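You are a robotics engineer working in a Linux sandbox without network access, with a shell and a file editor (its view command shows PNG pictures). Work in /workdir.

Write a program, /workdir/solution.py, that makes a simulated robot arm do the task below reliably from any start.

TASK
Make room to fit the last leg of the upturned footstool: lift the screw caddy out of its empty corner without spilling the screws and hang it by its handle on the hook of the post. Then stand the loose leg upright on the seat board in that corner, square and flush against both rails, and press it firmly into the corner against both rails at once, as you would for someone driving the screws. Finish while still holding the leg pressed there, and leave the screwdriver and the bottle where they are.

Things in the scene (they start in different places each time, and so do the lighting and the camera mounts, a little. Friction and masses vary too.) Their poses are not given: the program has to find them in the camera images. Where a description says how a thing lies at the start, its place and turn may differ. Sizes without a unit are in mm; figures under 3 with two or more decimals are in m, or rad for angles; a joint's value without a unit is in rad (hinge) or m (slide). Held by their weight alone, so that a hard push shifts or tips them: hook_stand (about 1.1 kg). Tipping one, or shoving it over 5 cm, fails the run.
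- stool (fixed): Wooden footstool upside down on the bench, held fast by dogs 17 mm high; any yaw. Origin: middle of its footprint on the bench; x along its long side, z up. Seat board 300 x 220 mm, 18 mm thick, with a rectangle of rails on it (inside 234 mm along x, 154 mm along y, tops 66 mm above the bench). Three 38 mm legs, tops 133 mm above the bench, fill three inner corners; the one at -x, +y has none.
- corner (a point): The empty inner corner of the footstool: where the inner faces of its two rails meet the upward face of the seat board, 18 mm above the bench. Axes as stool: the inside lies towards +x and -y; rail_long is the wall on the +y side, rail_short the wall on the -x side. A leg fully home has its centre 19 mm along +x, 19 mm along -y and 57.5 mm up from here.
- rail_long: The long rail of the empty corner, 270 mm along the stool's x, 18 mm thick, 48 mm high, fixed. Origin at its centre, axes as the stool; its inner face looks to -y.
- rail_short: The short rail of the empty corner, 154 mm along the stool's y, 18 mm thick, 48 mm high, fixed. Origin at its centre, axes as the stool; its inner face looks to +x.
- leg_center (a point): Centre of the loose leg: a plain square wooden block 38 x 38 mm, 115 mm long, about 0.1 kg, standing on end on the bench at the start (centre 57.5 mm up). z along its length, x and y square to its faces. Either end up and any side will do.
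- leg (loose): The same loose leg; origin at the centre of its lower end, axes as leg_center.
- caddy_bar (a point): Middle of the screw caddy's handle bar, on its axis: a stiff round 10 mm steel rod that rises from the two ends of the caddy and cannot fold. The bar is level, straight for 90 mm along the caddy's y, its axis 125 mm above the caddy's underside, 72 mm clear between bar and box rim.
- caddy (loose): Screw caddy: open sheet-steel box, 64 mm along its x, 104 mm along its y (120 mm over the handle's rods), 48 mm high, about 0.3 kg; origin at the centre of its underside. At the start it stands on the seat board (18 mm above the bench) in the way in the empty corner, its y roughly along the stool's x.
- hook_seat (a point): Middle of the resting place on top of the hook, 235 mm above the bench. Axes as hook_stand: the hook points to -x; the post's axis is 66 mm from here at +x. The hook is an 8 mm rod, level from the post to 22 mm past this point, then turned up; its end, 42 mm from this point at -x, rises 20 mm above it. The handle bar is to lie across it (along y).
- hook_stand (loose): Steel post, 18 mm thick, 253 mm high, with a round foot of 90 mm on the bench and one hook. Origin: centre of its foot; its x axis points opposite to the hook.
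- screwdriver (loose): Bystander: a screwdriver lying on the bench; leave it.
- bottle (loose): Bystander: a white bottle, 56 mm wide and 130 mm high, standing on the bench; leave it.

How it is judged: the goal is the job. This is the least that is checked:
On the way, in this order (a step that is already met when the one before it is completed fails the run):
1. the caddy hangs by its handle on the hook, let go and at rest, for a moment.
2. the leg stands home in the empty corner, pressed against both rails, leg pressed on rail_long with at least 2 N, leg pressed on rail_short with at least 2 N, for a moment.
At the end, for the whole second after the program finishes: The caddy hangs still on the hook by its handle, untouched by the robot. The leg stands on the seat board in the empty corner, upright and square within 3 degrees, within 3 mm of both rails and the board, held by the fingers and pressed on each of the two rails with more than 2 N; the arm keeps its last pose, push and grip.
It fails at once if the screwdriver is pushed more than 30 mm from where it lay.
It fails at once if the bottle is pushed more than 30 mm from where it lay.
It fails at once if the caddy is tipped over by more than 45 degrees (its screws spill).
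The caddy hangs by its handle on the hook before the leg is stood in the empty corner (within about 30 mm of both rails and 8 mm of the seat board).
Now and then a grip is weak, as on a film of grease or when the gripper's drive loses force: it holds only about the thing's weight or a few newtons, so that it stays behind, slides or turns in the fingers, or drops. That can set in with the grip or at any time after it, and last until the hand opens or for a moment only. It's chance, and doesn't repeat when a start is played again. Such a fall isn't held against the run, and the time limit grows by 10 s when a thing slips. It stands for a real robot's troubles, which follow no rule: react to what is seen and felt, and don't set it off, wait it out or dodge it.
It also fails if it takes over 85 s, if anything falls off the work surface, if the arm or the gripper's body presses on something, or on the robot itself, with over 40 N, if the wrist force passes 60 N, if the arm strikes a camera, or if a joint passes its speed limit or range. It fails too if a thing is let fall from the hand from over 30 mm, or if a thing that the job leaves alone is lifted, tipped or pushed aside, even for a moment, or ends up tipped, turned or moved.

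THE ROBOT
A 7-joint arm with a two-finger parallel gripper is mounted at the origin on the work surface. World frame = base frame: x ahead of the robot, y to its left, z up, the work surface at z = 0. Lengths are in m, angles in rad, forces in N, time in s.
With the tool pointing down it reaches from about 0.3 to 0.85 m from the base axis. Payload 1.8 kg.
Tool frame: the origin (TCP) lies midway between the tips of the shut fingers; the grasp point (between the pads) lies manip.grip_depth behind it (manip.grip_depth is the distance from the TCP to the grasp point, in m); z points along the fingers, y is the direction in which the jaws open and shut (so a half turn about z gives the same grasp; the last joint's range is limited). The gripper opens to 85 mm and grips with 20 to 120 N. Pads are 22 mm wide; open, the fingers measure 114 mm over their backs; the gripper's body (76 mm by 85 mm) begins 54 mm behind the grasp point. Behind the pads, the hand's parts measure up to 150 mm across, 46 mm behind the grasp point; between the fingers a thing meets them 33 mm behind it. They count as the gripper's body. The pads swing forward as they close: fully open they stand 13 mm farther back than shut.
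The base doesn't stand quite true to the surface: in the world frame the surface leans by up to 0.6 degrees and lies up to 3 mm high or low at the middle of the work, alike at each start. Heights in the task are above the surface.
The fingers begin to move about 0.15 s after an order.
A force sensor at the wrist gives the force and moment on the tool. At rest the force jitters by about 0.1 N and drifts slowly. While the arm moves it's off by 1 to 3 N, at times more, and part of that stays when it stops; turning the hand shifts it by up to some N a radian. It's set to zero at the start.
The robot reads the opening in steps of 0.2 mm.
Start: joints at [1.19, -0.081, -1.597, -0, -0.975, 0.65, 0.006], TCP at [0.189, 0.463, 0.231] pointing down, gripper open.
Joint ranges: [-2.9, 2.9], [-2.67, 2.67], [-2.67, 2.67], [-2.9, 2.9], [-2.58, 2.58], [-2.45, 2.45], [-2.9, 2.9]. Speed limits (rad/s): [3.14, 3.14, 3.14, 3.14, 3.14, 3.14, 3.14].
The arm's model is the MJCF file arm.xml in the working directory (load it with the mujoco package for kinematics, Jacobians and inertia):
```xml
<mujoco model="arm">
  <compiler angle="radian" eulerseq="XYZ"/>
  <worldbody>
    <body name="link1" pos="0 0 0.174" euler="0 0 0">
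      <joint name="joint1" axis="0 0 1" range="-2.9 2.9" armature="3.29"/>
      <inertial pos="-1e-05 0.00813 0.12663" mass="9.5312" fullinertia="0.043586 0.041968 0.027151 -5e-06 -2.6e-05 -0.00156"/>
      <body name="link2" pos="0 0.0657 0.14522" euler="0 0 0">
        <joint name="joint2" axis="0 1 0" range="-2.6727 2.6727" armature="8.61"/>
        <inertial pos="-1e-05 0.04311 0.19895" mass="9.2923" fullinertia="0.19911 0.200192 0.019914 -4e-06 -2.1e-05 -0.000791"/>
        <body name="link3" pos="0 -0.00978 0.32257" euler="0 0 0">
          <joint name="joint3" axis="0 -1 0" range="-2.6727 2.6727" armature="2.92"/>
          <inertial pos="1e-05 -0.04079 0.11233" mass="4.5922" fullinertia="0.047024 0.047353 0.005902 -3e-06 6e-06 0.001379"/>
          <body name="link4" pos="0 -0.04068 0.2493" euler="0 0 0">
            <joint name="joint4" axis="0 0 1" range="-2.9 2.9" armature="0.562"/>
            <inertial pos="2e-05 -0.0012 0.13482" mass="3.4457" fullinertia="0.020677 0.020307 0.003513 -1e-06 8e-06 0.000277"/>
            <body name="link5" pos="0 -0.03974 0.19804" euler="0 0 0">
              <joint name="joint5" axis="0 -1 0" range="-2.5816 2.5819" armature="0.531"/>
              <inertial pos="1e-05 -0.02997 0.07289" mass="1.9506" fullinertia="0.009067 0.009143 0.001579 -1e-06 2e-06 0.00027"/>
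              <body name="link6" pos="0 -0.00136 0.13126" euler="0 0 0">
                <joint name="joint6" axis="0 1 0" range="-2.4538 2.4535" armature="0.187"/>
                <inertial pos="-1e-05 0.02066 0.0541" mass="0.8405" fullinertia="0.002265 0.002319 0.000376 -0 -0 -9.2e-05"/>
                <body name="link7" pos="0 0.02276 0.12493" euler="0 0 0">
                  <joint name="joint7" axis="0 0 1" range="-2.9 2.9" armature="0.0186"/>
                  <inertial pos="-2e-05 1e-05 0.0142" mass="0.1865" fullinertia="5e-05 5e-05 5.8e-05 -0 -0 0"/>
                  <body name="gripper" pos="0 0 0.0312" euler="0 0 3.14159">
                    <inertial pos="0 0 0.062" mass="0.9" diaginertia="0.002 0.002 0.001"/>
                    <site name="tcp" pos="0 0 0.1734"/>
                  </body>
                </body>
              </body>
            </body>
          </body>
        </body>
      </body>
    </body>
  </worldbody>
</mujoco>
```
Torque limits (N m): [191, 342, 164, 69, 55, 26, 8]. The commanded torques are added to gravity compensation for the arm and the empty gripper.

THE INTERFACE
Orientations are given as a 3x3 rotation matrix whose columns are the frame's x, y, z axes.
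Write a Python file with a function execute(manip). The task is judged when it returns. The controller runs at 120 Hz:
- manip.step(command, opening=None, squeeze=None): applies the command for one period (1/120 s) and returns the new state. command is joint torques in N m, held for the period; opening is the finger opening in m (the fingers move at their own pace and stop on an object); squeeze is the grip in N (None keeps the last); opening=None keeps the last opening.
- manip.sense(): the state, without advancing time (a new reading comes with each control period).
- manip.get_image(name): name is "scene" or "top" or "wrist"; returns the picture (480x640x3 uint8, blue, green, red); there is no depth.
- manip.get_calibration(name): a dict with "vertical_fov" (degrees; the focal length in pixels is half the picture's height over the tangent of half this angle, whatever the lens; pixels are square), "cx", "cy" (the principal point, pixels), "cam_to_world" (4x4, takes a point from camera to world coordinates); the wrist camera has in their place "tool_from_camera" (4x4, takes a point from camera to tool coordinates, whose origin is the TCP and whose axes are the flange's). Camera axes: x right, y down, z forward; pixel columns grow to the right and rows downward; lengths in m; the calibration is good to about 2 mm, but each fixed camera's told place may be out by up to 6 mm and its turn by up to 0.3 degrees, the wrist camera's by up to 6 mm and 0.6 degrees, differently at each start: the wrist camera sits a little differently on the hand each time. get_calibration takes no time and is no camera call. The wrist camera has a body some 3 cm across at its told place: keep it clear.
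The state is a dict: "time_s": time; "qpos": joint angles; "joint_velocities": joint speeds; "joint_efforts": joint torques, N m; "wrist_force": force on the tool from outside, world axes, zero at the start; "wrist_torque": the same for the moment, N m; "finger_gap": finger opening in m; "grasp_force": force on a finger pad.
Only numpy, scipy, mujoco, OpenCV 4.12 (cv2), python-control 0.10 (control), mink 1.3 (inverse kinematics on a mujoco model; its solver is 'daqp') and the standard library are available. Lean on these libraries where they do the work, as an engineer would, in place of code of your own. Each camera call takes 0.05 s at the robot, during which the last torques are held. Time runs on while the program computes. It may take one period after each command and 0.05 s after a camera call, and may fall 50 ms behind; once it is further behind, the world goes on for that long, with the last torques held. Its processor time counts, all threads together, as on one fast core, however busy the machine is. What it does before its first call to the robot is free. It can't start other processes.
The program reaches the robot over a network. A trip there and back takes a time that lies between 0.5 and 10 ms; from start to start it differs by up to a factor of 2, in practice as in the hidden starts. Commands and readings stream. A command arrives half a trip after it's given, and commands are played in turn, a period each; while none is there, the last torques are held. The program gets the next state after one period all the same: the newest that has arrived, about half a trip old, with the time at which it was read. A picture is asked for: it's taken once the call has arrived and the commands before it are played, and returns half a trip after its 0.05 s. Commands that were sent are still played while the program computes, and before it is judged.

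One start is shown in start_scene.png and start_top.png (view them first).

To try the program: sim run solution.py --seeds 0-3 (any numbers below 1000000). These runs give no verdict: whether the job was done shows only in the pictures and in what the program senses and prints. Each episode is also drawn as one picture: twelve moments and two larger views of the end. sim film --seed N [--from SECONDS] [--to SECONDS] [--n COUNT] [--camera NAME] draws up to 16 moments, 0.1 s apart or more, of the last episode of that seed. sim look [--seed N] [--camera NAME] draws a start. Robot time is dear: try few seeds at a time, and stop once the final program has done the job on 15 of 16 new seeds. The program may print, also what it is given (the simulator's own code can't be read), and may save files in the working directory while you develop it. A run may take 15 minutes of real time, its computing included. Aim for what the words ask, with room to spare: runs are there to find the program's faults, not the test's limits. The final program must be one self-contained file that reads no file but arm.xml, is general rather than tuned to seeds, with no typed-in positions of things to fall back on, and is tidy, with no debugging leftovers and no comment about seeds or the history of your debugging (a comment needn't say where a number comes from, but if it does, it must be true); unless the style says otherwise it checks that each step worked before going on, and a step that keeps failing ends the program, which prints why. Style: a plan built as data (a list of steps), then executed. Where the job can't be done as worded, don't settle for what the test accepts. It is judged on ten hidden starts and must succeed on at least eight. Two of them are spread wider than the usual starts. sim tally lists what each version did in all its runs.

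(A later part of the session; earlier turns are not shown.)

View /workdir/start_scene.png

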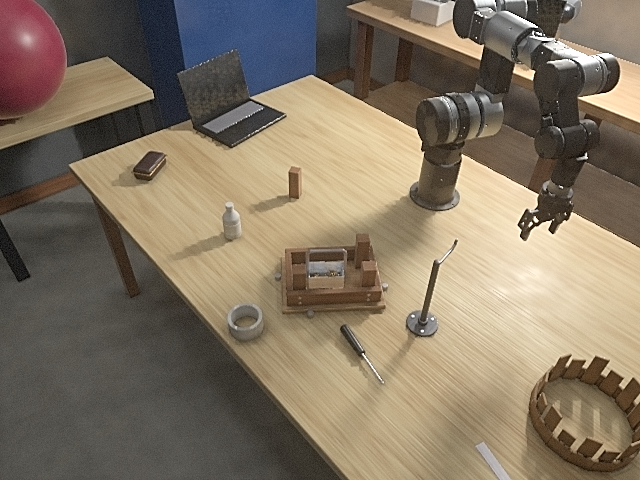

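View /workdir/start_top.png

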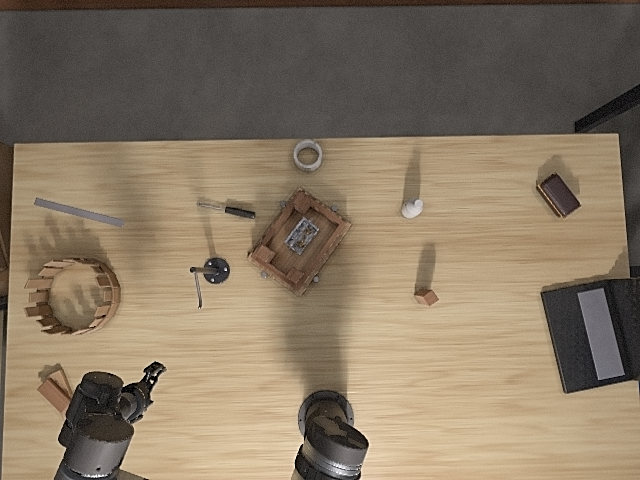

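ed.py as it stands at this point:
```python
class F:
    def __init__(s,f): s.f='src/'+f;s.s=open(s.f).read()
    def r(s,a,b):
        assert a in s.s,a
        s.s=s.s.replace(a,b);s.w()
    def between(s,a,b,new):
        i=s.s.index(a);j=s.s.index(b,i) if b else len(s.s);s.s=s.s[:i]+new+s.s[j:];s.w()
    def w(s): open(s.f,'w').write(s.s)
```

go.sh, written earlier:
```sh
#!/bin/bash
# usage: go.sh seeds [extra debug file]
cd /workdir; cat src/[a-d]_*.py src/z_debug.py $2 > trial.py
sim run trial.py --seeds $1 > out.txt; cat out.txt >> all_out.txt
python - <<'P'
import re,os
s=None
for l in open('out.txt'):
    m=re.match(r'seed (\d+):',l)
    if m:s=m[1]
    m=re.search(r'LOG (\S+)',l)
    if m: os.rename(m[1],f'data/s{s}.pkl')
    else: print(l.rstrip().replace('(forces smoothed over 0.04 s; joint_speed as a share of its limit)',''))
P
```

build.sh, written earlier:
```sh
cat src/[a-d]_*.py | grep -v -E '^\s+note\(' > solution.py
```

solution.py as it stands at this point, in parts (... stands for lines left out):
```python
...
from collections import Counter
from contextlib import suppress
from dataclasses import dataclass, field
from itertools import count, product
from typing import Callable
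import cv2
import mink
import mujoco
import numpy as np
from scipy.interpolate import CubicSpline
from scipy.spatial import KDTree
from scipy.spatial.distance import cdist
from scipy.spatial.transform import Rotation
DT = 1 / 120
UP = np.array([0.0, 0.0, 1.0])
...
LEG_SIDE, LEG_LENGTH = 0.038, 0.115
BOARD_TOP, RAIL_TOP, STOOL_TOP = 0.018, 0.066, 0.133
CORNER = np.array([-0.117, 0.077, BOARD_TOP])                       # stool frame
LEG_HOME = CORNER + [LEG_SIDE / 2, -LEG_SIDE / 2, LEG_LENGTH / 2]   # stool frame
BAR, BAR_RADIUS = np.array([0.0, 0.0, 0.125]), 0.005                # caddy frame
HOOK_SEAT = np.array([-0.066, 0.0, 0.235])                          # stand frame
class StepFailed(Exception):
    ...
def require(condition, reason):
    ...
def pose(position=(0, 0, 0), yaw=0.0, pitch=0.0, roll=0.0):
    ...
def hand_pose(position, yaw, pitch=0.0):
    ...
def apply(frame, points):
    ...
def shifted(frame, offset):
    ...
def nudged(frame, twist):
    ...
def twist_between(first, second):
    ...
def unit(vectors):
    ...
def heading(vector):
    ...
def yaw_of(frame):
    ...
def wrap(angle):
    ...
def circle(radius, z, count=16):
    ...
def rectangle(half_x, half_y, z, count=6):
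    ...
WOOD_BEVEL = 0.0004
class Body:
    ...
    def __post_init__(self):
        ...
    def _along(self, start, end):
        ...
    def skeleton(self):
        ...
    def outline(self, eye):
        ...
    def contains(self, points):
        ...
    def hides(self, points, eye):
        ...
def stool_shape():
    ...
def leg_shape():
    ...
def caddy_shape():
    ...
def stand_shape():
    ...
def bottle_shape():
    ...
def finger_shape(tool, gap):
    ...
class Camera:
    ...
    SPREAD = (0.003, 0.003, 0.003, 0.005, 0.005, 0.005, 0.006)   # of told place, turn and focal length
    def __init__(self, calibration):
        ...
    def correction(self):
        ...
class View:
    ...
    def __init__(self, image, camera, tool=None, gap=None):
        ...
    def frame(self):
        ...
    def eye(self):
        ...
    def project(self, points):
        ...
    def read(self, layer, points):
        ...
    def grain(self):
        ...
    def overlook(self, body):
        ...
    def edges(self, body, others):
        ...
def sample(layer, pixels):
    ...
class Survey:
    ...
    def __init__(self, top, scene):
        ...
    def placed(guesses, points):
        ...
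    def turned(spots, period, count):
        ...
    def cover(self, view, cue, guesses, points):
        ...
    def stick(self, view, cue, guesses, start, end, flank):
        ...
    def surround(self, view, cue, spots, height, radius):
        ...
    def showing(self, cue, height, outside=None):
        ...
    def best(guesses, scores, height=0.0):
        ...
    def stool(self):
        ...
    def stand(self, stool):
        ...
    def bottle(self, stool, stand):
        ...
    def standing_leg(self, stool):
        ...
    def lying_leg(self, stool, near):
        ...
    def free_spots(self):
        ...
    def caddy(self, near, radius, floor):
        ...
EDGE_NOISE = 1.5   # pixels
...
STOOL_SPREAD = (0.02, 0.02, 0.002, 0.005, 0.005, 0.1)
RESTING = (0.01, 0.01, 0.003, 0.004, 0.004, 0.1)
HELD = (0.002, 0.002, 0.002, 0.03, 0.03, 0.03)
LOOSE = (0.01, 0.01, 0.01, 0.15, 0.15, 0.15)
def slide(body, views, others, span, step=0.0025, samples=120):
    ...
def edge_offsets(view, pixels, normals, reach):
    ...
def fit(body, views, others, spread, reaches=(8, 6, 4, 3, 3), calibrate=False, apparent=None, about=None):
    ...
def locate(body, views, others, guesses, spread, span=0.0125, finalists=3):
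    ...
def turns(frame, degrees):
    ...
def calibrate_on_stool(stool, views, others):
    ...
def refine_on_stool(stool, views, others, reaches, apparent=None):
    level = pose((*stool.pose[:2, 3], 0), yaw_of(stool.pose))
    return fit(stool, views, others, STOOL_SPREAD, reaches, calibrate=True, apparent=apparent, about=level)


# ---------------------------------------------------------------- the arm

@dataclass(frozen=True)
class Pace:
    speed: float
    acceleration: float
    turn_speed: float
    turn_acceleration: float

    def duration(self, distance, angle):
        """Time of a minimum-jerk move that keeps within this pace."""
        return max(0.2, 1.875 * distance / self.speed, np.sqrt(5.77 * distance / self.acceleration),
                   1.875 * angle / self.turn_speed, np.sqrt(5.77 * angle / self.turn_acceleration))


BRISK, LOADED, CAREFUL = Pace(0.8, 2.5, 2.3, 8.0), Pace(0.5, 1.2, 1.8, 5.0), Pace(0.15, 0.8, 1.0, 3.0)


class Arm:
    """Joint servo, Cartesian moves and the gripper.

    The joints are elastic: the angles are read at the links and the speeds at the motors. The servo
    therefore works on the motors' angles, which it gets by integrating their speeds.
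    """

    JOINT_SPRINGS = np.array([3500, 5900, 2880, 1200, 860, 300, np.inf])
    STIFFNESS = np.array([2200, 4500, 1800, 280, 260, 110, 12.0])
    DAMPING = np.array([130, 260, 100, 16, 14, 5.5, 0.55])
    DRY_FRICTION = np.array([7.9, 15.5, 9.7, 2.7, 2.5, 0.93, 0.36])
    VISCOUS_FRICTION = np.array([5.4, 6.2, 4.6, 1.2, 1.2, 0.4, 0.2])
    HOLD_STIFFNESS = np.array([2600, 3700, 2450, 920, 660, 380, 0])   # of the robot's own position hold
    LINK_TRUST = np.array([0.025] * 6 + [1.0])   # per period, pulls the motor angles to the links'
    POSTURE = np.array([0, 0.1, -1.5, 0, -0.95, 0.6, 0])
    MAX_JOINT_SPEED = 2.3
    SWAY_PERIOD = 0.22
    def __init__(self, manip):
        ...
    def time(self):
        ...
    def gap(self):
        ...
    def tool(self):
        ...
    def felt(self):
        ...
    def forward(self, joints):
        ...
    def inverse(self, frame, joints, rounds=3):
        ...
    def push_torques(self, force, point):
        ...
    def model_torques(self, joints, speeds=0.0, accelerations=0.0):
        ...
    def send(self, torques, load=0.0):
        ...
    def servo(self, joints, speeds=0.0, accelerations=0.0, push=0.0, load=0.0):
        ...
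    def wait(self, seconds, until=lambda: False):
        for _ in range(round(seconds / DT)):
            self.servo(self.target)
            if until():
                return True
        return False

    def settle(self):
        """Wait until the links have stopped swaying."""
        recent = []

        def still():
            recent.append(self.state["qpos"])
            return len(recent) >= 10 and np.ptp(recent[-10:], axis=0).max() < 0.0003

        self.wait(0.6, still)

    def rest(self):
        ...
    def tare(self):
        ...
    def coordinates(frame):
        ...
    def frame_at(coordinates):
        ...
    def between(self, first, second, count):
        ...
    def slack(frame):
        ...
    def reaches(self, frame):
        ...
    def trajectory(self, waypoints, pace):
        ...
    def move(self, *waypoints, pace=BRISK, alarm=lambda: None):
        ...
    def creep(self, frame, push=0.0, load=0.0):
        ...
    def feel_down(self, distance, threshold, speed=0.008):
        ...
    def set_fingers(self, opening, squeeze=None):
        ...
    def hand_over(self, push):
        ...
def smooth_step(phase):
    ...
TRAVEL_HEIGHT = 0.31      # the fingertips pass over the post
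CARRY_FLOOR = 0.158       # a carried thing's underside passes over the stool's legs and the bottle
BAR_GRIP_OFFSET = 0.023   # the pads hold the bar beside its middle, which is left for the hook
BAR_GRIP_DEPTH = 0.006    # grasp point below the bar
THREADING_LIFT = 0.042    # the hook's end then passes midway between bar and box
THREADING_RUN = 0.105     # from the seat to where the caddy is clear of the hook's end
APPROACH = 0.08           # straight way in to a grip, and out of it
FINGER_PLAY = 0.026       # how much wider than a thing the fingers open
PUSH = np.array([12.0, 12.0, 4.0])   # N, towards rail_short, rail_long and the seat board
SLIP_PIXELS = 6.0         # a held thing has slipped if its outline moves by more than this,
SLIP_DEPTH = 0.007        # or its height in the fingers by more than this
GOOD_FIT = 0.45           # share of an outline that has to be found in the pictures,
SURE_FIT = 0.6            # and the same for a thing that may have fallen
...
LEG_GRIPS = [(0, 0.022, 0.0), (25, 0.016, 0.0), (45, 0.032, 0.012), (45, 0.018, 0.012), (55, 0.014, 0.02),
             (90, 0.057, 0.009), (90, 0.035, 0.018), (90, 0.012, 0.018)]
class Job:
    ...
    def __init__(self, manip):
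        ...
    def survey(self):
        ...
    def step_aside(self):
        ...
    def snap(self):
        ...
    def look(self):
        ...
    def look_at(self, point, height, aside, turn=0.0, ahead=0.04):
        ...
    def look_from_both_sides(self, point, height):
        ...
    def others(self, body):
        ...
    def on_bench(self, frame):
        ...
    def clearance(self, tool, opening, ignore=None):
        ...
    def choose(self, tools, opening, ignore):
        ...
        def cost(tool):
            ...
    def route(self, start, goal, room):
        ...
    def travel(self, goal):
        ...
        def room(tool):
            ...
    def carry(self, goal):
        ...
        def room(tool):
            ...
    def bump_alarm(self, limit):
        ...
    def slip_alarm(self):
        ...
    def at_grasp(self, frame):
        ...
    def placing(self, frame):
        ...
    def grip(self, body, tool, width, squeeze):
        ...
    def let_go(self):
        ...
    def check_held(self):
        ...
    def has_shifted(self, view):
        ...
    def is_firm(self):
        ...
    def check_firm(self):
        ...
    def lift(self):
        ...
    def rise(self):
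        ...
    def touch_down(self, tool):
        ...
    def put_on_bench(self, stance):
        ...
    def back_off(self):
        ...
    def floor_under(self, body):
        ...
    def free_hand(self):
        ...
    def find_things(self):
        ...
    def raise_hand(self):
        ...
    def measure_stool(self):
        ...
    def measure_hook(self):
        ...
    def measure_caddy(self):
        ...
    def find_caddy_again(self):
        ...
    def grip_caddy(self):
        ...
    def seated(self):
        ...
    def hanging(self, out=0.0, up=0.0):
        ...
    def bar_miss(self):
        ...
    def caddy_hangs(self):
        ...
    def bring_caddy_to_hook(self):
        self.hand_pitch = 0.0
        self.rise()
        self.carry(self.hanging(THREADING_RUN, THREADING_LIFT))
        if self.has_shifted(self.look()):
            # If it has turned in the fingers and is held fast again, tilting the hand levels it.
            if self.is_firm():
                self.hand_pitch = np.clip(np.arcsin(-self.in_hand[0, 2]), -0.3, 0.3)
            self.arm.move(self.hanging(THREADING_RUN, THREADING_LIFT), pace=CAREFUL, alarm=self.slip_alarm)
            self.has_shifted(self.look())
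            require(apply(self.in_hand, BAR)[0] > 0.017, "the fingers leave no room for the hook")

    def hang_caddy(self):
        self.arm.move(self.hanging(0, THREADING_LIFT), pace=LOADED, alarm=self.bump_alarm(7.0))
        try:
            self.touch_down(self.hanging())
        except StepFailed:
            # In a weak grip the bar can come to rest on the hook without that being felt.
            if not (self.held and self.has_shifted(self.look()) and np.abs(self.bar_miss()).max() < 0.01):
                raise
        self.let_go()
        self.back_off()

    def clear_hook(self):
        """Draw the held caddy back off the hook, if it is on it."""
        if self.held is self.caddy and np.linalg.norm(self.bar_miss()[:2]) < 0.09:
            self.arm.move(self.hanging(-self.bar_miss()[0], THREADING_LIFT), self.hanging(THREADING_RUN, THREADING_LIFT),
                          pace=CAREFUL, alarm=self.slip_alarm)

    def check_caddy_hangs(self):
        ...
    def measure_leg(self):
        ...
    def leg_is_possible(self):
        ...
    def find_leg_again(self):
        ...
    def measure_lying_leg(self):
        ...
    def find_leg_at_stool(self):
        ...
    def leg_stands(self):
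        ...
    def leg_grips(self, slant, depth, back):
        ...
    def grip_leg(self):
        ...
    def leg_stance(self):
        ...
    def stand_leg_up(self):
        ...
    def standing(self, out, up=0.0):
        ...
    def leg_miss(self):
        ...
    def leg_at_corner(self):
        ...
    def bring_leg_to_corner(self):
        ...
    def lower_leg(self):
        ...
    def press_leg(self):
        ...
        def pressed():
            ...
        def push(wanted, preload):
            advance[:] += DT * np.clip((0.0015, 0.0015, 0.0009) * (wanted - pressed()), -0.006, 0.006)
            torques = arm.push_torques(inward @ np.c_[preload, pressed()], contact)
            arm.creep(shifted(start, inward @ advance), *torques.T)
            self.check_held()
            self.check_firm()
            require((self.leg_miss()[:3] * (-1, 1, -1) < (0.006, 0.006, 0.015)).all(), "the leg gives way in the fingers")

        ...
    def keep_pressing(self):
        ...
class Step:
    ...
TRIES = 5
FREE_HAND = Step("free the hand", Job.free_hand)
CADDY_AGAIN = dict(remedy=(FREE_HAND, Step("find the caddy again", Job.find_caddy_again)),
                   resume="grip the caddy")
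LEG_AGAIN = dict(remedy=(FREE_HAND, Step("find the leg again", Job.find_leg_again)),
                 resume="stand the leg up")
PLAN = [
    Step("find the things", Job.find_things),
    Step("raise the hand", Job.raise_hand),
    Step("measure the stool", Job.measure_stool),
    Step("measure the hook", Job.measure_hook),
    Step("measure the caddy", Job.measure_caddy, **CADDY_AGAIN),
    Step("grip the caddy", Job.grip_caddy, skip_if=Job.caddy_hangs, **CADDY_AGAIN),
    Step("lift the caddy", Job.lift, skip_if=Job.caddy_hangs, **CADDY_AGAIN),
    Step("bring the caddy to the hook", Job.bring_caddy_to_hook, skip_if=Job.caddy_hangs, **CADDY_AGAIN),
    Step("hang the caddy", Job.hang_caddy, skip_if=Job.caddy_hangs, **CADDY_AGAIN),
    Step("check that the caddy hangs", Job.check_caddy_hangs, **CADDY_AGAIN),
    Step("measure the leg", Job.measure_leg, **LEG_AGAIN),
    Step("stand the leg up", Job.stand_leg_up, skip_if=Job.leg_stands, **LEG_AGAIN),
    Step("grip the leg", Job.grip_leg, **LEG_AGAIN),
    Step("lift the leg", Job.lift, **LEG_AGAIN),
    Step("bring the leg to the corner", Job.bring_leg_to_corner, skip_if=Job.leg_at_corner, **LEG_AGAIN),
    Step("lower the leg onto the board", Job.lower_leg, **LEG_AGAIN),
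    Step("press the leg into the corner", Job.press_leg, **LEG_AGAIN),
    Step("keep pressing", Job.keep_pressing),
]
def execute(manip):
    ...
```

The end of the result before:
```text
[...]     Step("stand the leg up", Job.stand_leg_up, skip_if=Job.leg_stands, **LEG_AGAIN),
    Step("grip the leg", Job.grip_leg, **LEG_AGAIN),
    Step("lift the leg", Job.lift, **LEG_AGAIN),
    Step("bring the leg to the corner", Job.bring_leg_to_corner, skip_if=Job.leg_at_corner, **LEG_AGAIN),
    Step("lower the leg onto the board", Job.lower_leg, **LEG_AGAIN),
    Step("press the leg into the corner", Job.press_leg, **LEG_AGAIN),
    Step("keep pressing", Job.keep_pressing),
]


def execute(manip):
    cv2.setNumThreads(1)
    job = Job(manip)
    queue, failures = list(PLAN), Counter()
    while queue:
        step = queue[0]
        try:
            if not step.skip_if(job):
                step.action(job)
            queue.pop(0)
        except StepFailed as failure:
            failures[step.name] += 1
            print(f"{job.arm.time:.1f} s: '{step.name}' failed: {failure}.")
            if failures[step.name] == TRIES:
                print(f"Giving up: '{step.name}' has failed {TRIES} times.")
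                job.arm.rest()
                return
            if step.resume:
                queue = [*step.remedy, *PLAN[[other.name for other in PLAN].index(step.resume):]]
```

```bash
cd /workdir; python - <<'E'
from ed import F
f=F('d_job.py')
f.r('''THREADING_LIFT), self.hanging(THREADING_RUN, THREADING_LIFT),
                          pace''','''THREADING_LIFT),
                          self.hanging(THREADING_RUN, THREADING_LIFT), pace''')
f.r('''            require((self.leg_miss()[:3] * (-1, 1, -1) < (0.006''','''            past_home = self.leg_miss()[:3] * (-1, 1, -1)
            require((past_home < (0.006''')
f=F('c_arm.py')
f.r('''                return True
        return False

    def settle''','''                break

    def settle''')
f.r("# of the robot's own position hold","# estimated, of the robot's own hold")
E
sh build.sh; grep -n -i -E "note\(|_P\(|seed" solution.py; sim run solution.py --seeds 100-107 | sed 's/(forces smoothed.*limit)//'
```

```text
721:        seed = np.r_[bearing, self.POSTURE[1:6], bearing - self.coordinates(frame)[3]]
722:        joints = self.inverse(frame, np.clip(seed, -2.8, 2.8), rounds=8)
seed 100: ran (38.92 s, 0.95 s of it while the program computed)
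  peaks : {'wrist_N': 20.13, 'joint_speed': 0.74}
  printed:
    Holding the leg in the corner with 12.7 N and 12.2 N towards the rails.
seed 101: ran (53.77 s, 1.18 s of it while the program computed)
  peaks : {'wrist_N': 20.47, 'joint_speed': 0.74}
  printed:
    32.4 s: 'bring the leg to the corner' failed: the grip is weak.
    Holding the leg in the corner with 13.0 N and 12.4 N towards the rails.
seed 102: ran (40.53 s, 1.03 s of it while the program computed)
  peaks : {'wrist_N': 19.24, 'joint_speed': 0.74}
  printed:
    Holding the leg in the corner with 12.4 N and 12.5 N towards the rails.
seed 103: ran (41.21 s, 1.06 s of it while the program computed)
  peaks : {'wrist_N': 18.87, 'joint_speed': 0.74}
  printed:
    Holding the leg in the corner with 12.4 N and 12.5 N towards the rails.
seed 104: ran (39.55 s, 1.02 s of it while the program computed)
  peaks : {'wrist_N': 20.52, 'joint_speed': 0.74}
  printed:
    Holding the leg in the corner with 12.3 N and 12.5 N towards the rails.
seed 105: ran (39.66 s, 1.05 s of it while the program computed)
  peaks : {'wrist_N': 19.4, 'joint_speed': 0.74}
  printed:
    Holding the leg in the corner with 12.6 N and 13.0 N towards the rails.
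seed 106: ran (40.05 s, 1.03 s of it while the program computed)
  peaks : {'wrist_N': 19.03, 'joint_speed': 0.74}
  printed:
    Holding the leg in the corner with 12.2 N and 12.2 N towards the rails.
seed 107: ran (40.98 s, 1.0 s of it while the program computed)
  peaks : {'wrist_N': 19.89, 'joint_speed': 0.74}
  printed:
    Holding the leg in the corner with 12.7 N and 12.7 N towards the rails.
seed 100 drawn, picture: /workdir/pics/film_53_100.png
seed 101 drawn, picture: /workdir/pics/film_53_101.png
seed 102 drawn, picture: /workdir/pics/film_53_102.png
seed 103 drawn, picture: /workdir/pics/film_53_103.png
seed 104 drawn, picture: /workdir/pics/film_53_104.png
seed 105 drawn, picture: /workdir/pics/film_53_105.png
seed 106 drawn, picture: /workdir/pics/film_53_106.png
seed 107 drawn, picture: /workdir/pics/film_53_107.png
8 run
```

```bash
cd /workdir; cat > ends.py <<'E'
import cv2,numpy as np,glob,sys,os,subprocess
o=[]
for s in range(int(sys.argv[1]),int(sys.argv[2])+1):
    I=cv2.imread(max(glob.glob(f'pics/film_*_{s}.png'),key=os.path.getmtime))
    F=cv2.imread(subprocess.run(f'sim film --seed {s} --n 2 --camera scene',shell=True,capture_output=True,text=True).stdout.split()[-1]);w=F.shape[1]//2
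    a,b=[cv2.resize(x,(600,450))[70:370,150:480] for x in(F[:,:w],F[:,w:])]
    o.append(np.hstack([I[775:1075,150:470],b,np.clip(cv2.absdiff(a,b)*2.,0,255).astype('u1')]))
cv2.imwrite('m.png',np.vstack([np.hstack(o[i:i+2]) for i in range(0,len(o),2)]))
E
python ends.py 100 107
cat > h.py <<'E'
def _watch(job):
    ims=[]
    for i in range(14): job.look();ims.append(cv2.cvtColor(_L['ims'][-1][1],cv2.COLOR_BGR2GRAY))
    v=job.look();p=v.project(apply(job.caddy.pose,np.r_[rectangle(.03,.05,.048,1)])).astype('f4');p=p[np.argsort(p[:,1])[:2]]
    for im in ims[1:]: print((cv2.calcOpticalFlowPyrLK(ims[0],im,p,None,maxLevel=0)[0]-p).ravel())
PLAN[:]=PLAN[:[s.name for s in PLAN].index("measure the leg")]+[Step('w',_watch)]
E
./go.sh 9 h.py | tail -22
```

View /workdir/m.png

```text
       10.40 stand 0.868 [-2.57 -1.32  1.07 -7.67 -2.76 -0.05 -0.74]
       10.40 caddy 0.715
       14.38 held 0.82 0.93 [-0.01  0.55 -0.12  2.82 -0.1  -0.09]
       16.93 held 0.693 1.095 [-0.49  0.33  0.12  2.6   5.22 -5.07]
       19.96 bar on seat [-1.03 -0.55  0.46]
       21.46 hangs 0.775 [-0.7  -5.67 -2.57] [0.9 4.1]
    [ 0.38  0.11 -0.04  0.07]
    [ 0.26  0.31  0.14 -0.05]
    [0.44 0.14 0.02 0.05]
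    [ 0.24  0.12 -0.06  0.01]
    [-0.   -0.15 -0.02 -0.  ]
    [ 0.04 -0.07 -0.01  0.02]
    [ 0.33  0.06 -0.05  0.05]
    [ 0.35  0.04 -0.08  0.03]
    [ 0.3   0.08 -0.04  0.04]
    [ 0.26 -0.05 -0.09  0.06]
    [ 0.24  0.12 -0.05 -0.  ]
    [ 0.2   0.05  0.   -0.  ]
    [ 0.24  0.12 -0.04  0.03]
    end 23.8 stool [ 515.5 -117.9    0.6   99.9   -0.3   -0.1] stand [ 591.1 -410.5   -2.7  -30.7    0.4    0.3]
seed 9 drawn, picture: /workdir/pics/film_54_9.png
1 run
```

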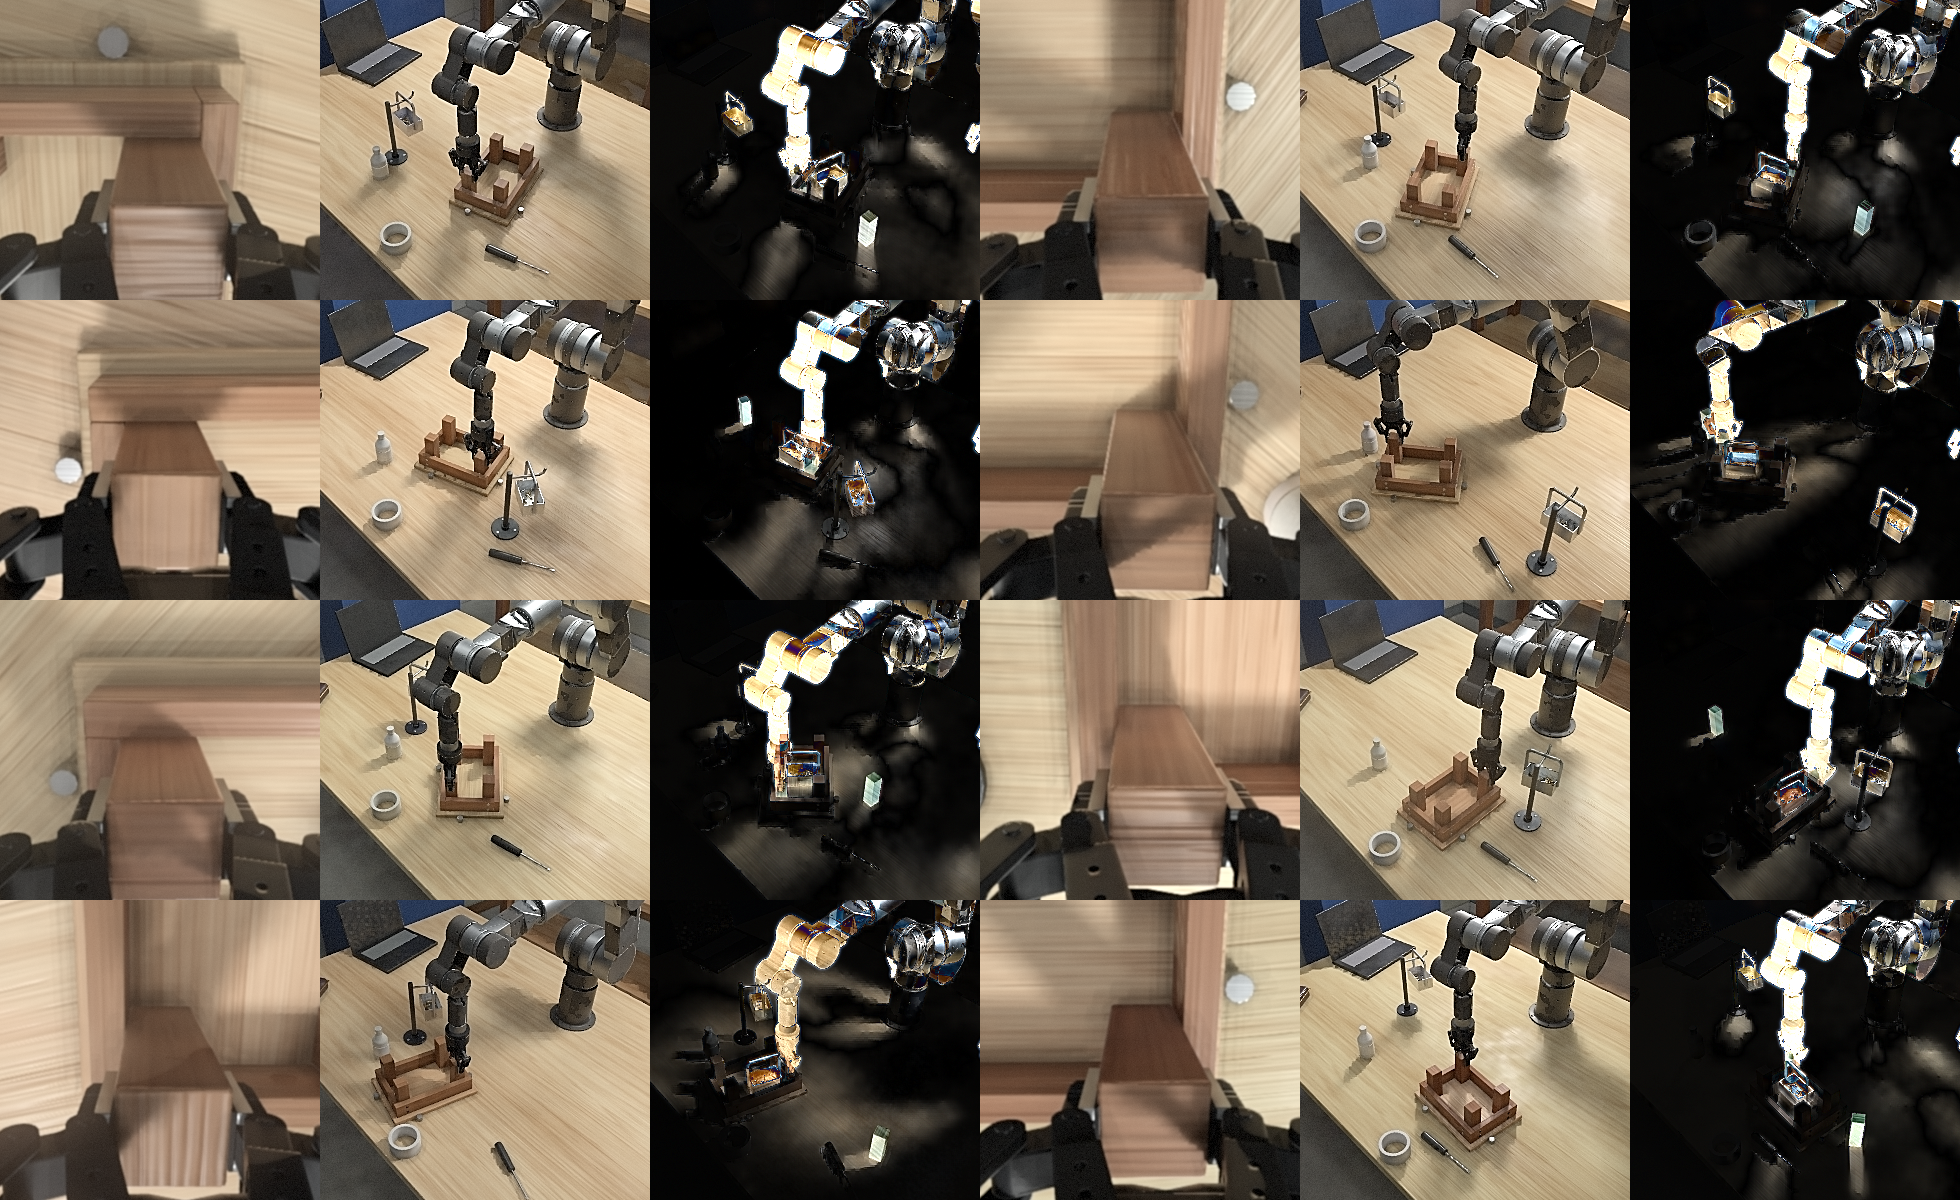

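```bash
cd /workdir; sim tally solution.py; sim run solution.py --seeds 108-115 | sed 's/(forces smoothed.*limit)//' | grep -v drawn; python ends.py 108 115
```

View /workdir/m.png

```text
versions 1-11: 30 runs
version 12, trial.py: 1 runs, on seeds 8; peak wrist force 2 N, highest fall 0 mm, largest shift of a thing to be left alone 0 mm
version 13, trial.py: 1 runs, on seeds 8; peak wrist force 2 N, highest fall 0 mm, largest shift of a thing to be left alone 0 mm
version 14, trial.py: 6 runs, on seeds 8-13; peak wrist force 21 N, highest fall 0 mm, largest shift of a thing to be left alone 0 mm
version 15, trial.py: 1 runs, on seeds 14; peak wrist force 19 N, highest fall 111 mm, largest shift of a thing to be left alone 0 mm
version 16, trial.py: 1 runs, on seeds 15; peak wrist force 4 N, highest fall 122 mm, largest shift of a thing to be left alone 0 mm
version 17, trial.py: 1 runs, on seeds 16; peak wrist force 4 N, highest fall 0 mm, largest shift of a thing to be left alone 0 mm
version 18, trial.py: 1 runs, on seeds 16; peak wrist force 7 N, highest fall 105 mm, largest shift of a thing to be left alone 0 mm
version 19, trial.py: 1 runs, on seeds 16; peak wrist force 19 N, highest fall 117 mm, largest shift of a thing to be left alone 0 mm
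version 20, trial.py: 1 runs, on seeds 11; peak wrist force 21 N, highest fall 117 mm, largest shift of a thing to be left alone 0 mm
version 21, trial.py: 1 runs, on seeds 17; peak wrist force 19 N, highest fall 0 mm, largest shift of a thing to be left alone 0 mm
version 22, solution.py as it stands: 8 runs, on seeds 100-107; peak wrist force 20 N, highest fall 0 mm, largest shift of a thing to be left alone 0 mm
version 23, trial.py: 1 runs, on seeds 9; peak wrist force 3 N, highest fall 0 mm, largest shift of a thing to be left alone 0 mm
seed 108: ran (62.23 s, 3.73 s of it while the program computed)
  peaks : {'wrist_N': 19.42, 'joint_speed': 0.74}
  printed:
    14.9 s: 'lift the caddy' failed: it shifted in the fingers.
    42.4 s: 'lift the leg' failed: the grip is weak.
    Holding the leg in the corner with 12.2 N and 12.5 N towards the rails.
seed 109: ran (46.66 s, 1.45 s of it while the program computed)
  peaks : {'wrist_N': 18.77, 'joint_speed': 0.74}
  printed:
    5.9 s: 'measure the stool' failed: the stool's outline does not fit.
    Holding the leg in the corner with 12.2 N and 12.7 N towards the rails.
seed 110: ran (39.26 s, 0.98 s of it while the program computed)
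  peaks : {'wrist_N': 19.41, 'joint_speed': 0.74}
  printed:
    Holding the leg in the corner with 12.6 N and 12.1 N towards the rails.
seed 111: ran (40.61 s, 1.0 s of it while the program computed)
  peaks : {'wrist_N': 20.2, 'joint_speed': 0.74}
  printed:
    Holding the leg in the corner with 12.5 N and 12.8 N towards the rails.
seed 112: ran (39.25 s, 0.97 s of it while the program computed)
  peaks : {'wrist_N': 19.62, 'joint_speed': 0.74}
  printed:
    Holding the leg in the corner with 12.5 N and 12.3 N towards the rails.
seed 113: ran (40.16 s, 1.03 s of it while the program computed)
  peaks : {'wrist_N': 20.71, 'joint_speed': 0.74}
  printed:
    Holding the leg in the corner with 12.8 N and 12.8 N towards the rails.
seed 114: ran (51.92 s, 1.14 s of it while the program computed)
  peaks : {'wrist_N': 20.15, 'joint_speed': 0.74}
  printed:
    37.8 s: 'press the leg into the corner' failed: the grip is weak.
    Holding the leg in the corner with 12.5 N and 12.8 N towards the rails.
seed 115: ran (39.55 s, 0.97 s of it while the program computed)
  peaks : {'wrist_N': 19.9, 'joint_speed': 0.74}
  printed:
    Holding the leg in the corner with 12.2 N and 12.6 N towards the rails.
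8 run
```

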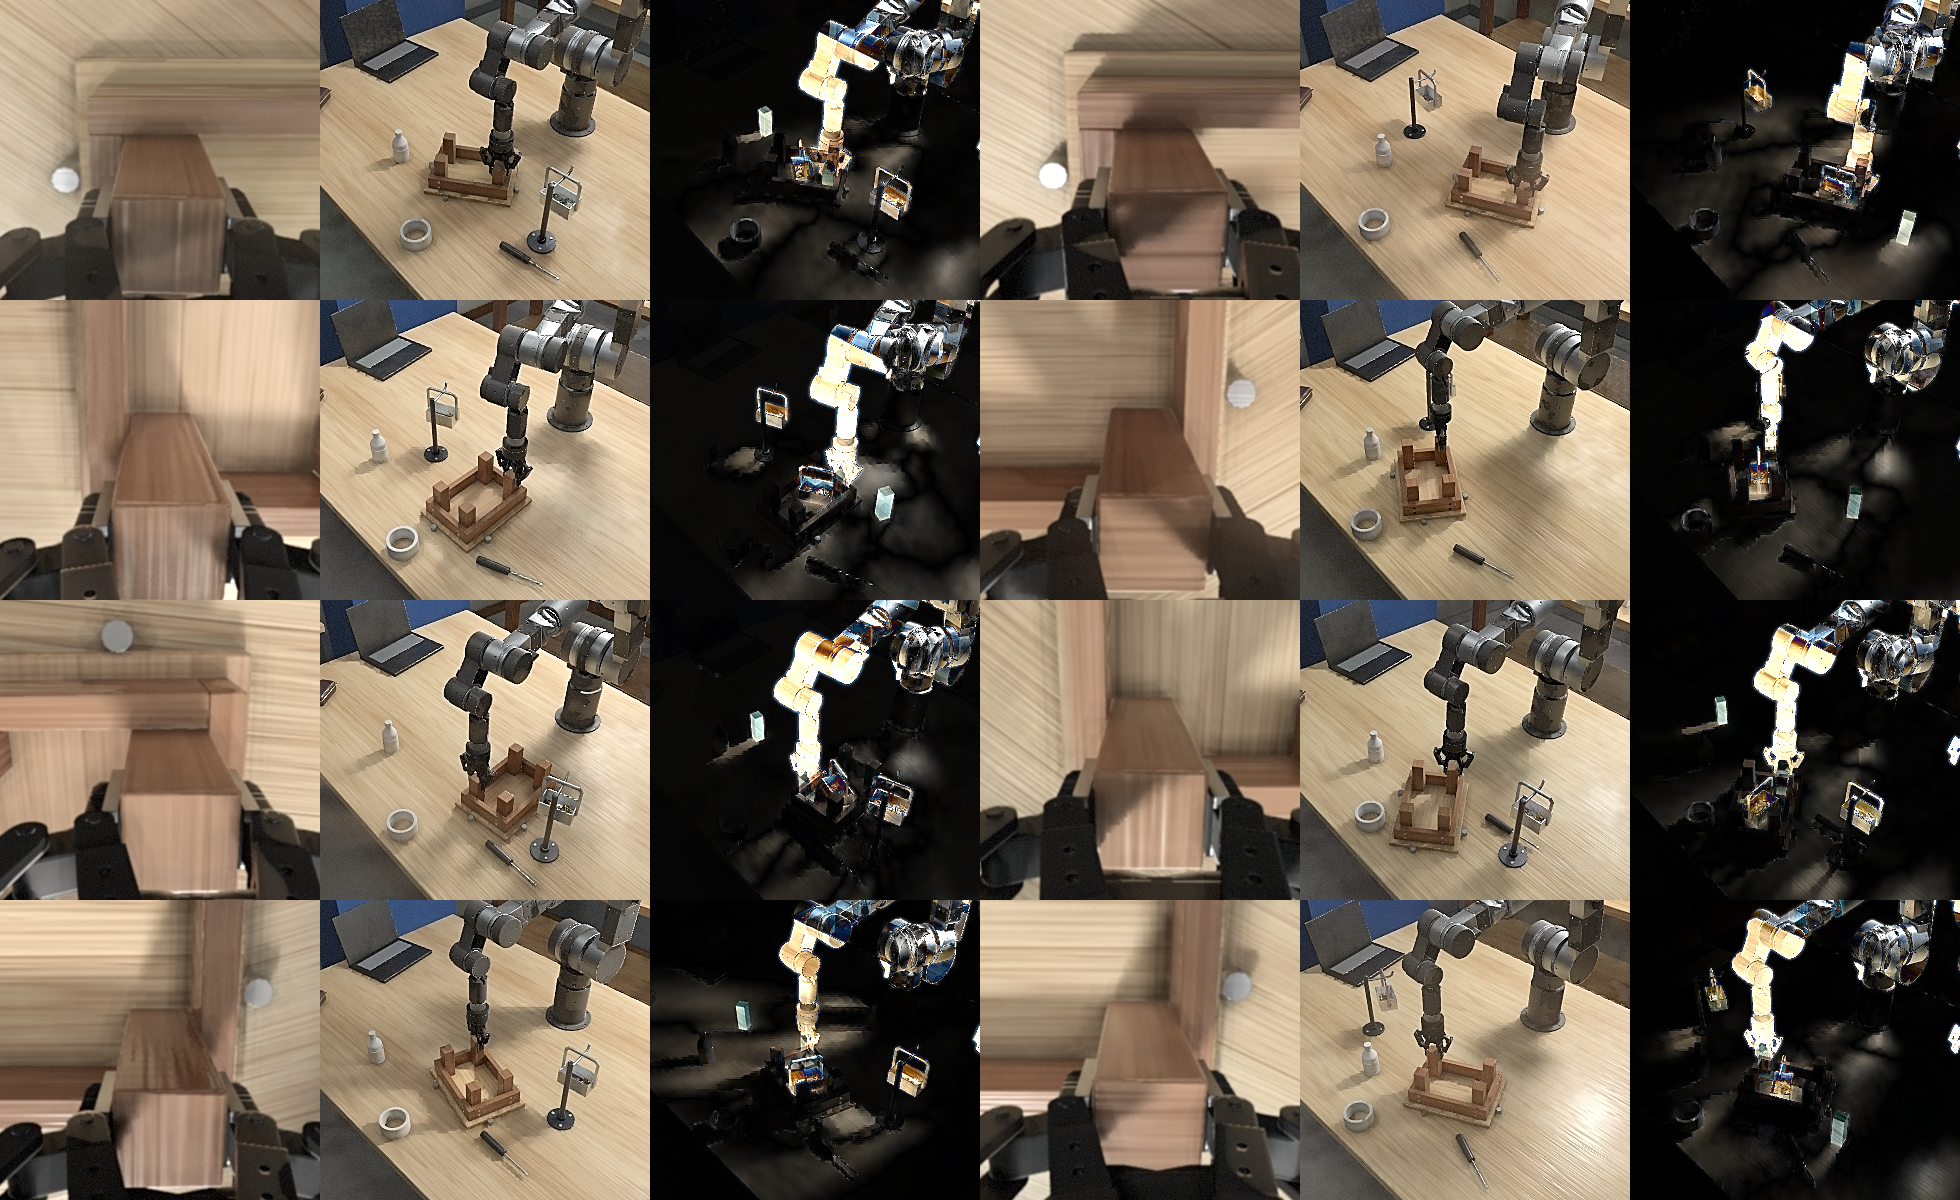

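```bash
cd /workdir; sim tally solution.py | tail -3; python -c "
import cv2,glob,numpy as np
cv2.imwrite('m.png',cv2.resize(np.hstack([cv2.imread(glob.glob(f'pics/film_*_{s}.png')[0])[790:1060,780:1150] for s in(104,111)]),None,fx=2,fy=2))"; grep -n -E "open\(|pickle|note" solution.py
```

View /workdir/m.png

```text
version 21, trial.py: 1 runs, on seeds 17; peak wrist force 19 N, highest fall 0 mm, largest shift of a thing to be left alone 0 mm
version 22, solution.py as it stands: 16 runs, on seeds 100-115; peak wrist force 21 N, highest fall 0 mm, largest shift of a thing to be left alone 0 mm
version 23, trial.py: 1 runs, on seeds 9; peak wrist force 3 N, highest fall 0 mm, largest shift of a thing to be left alone 0 mm
```

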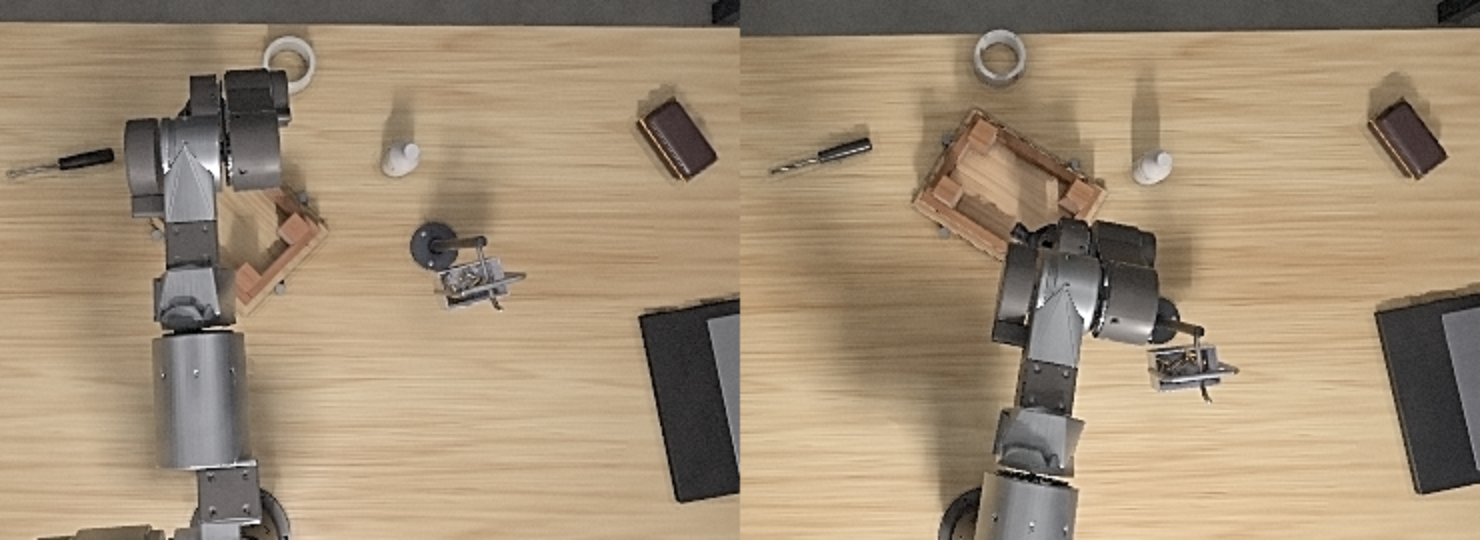

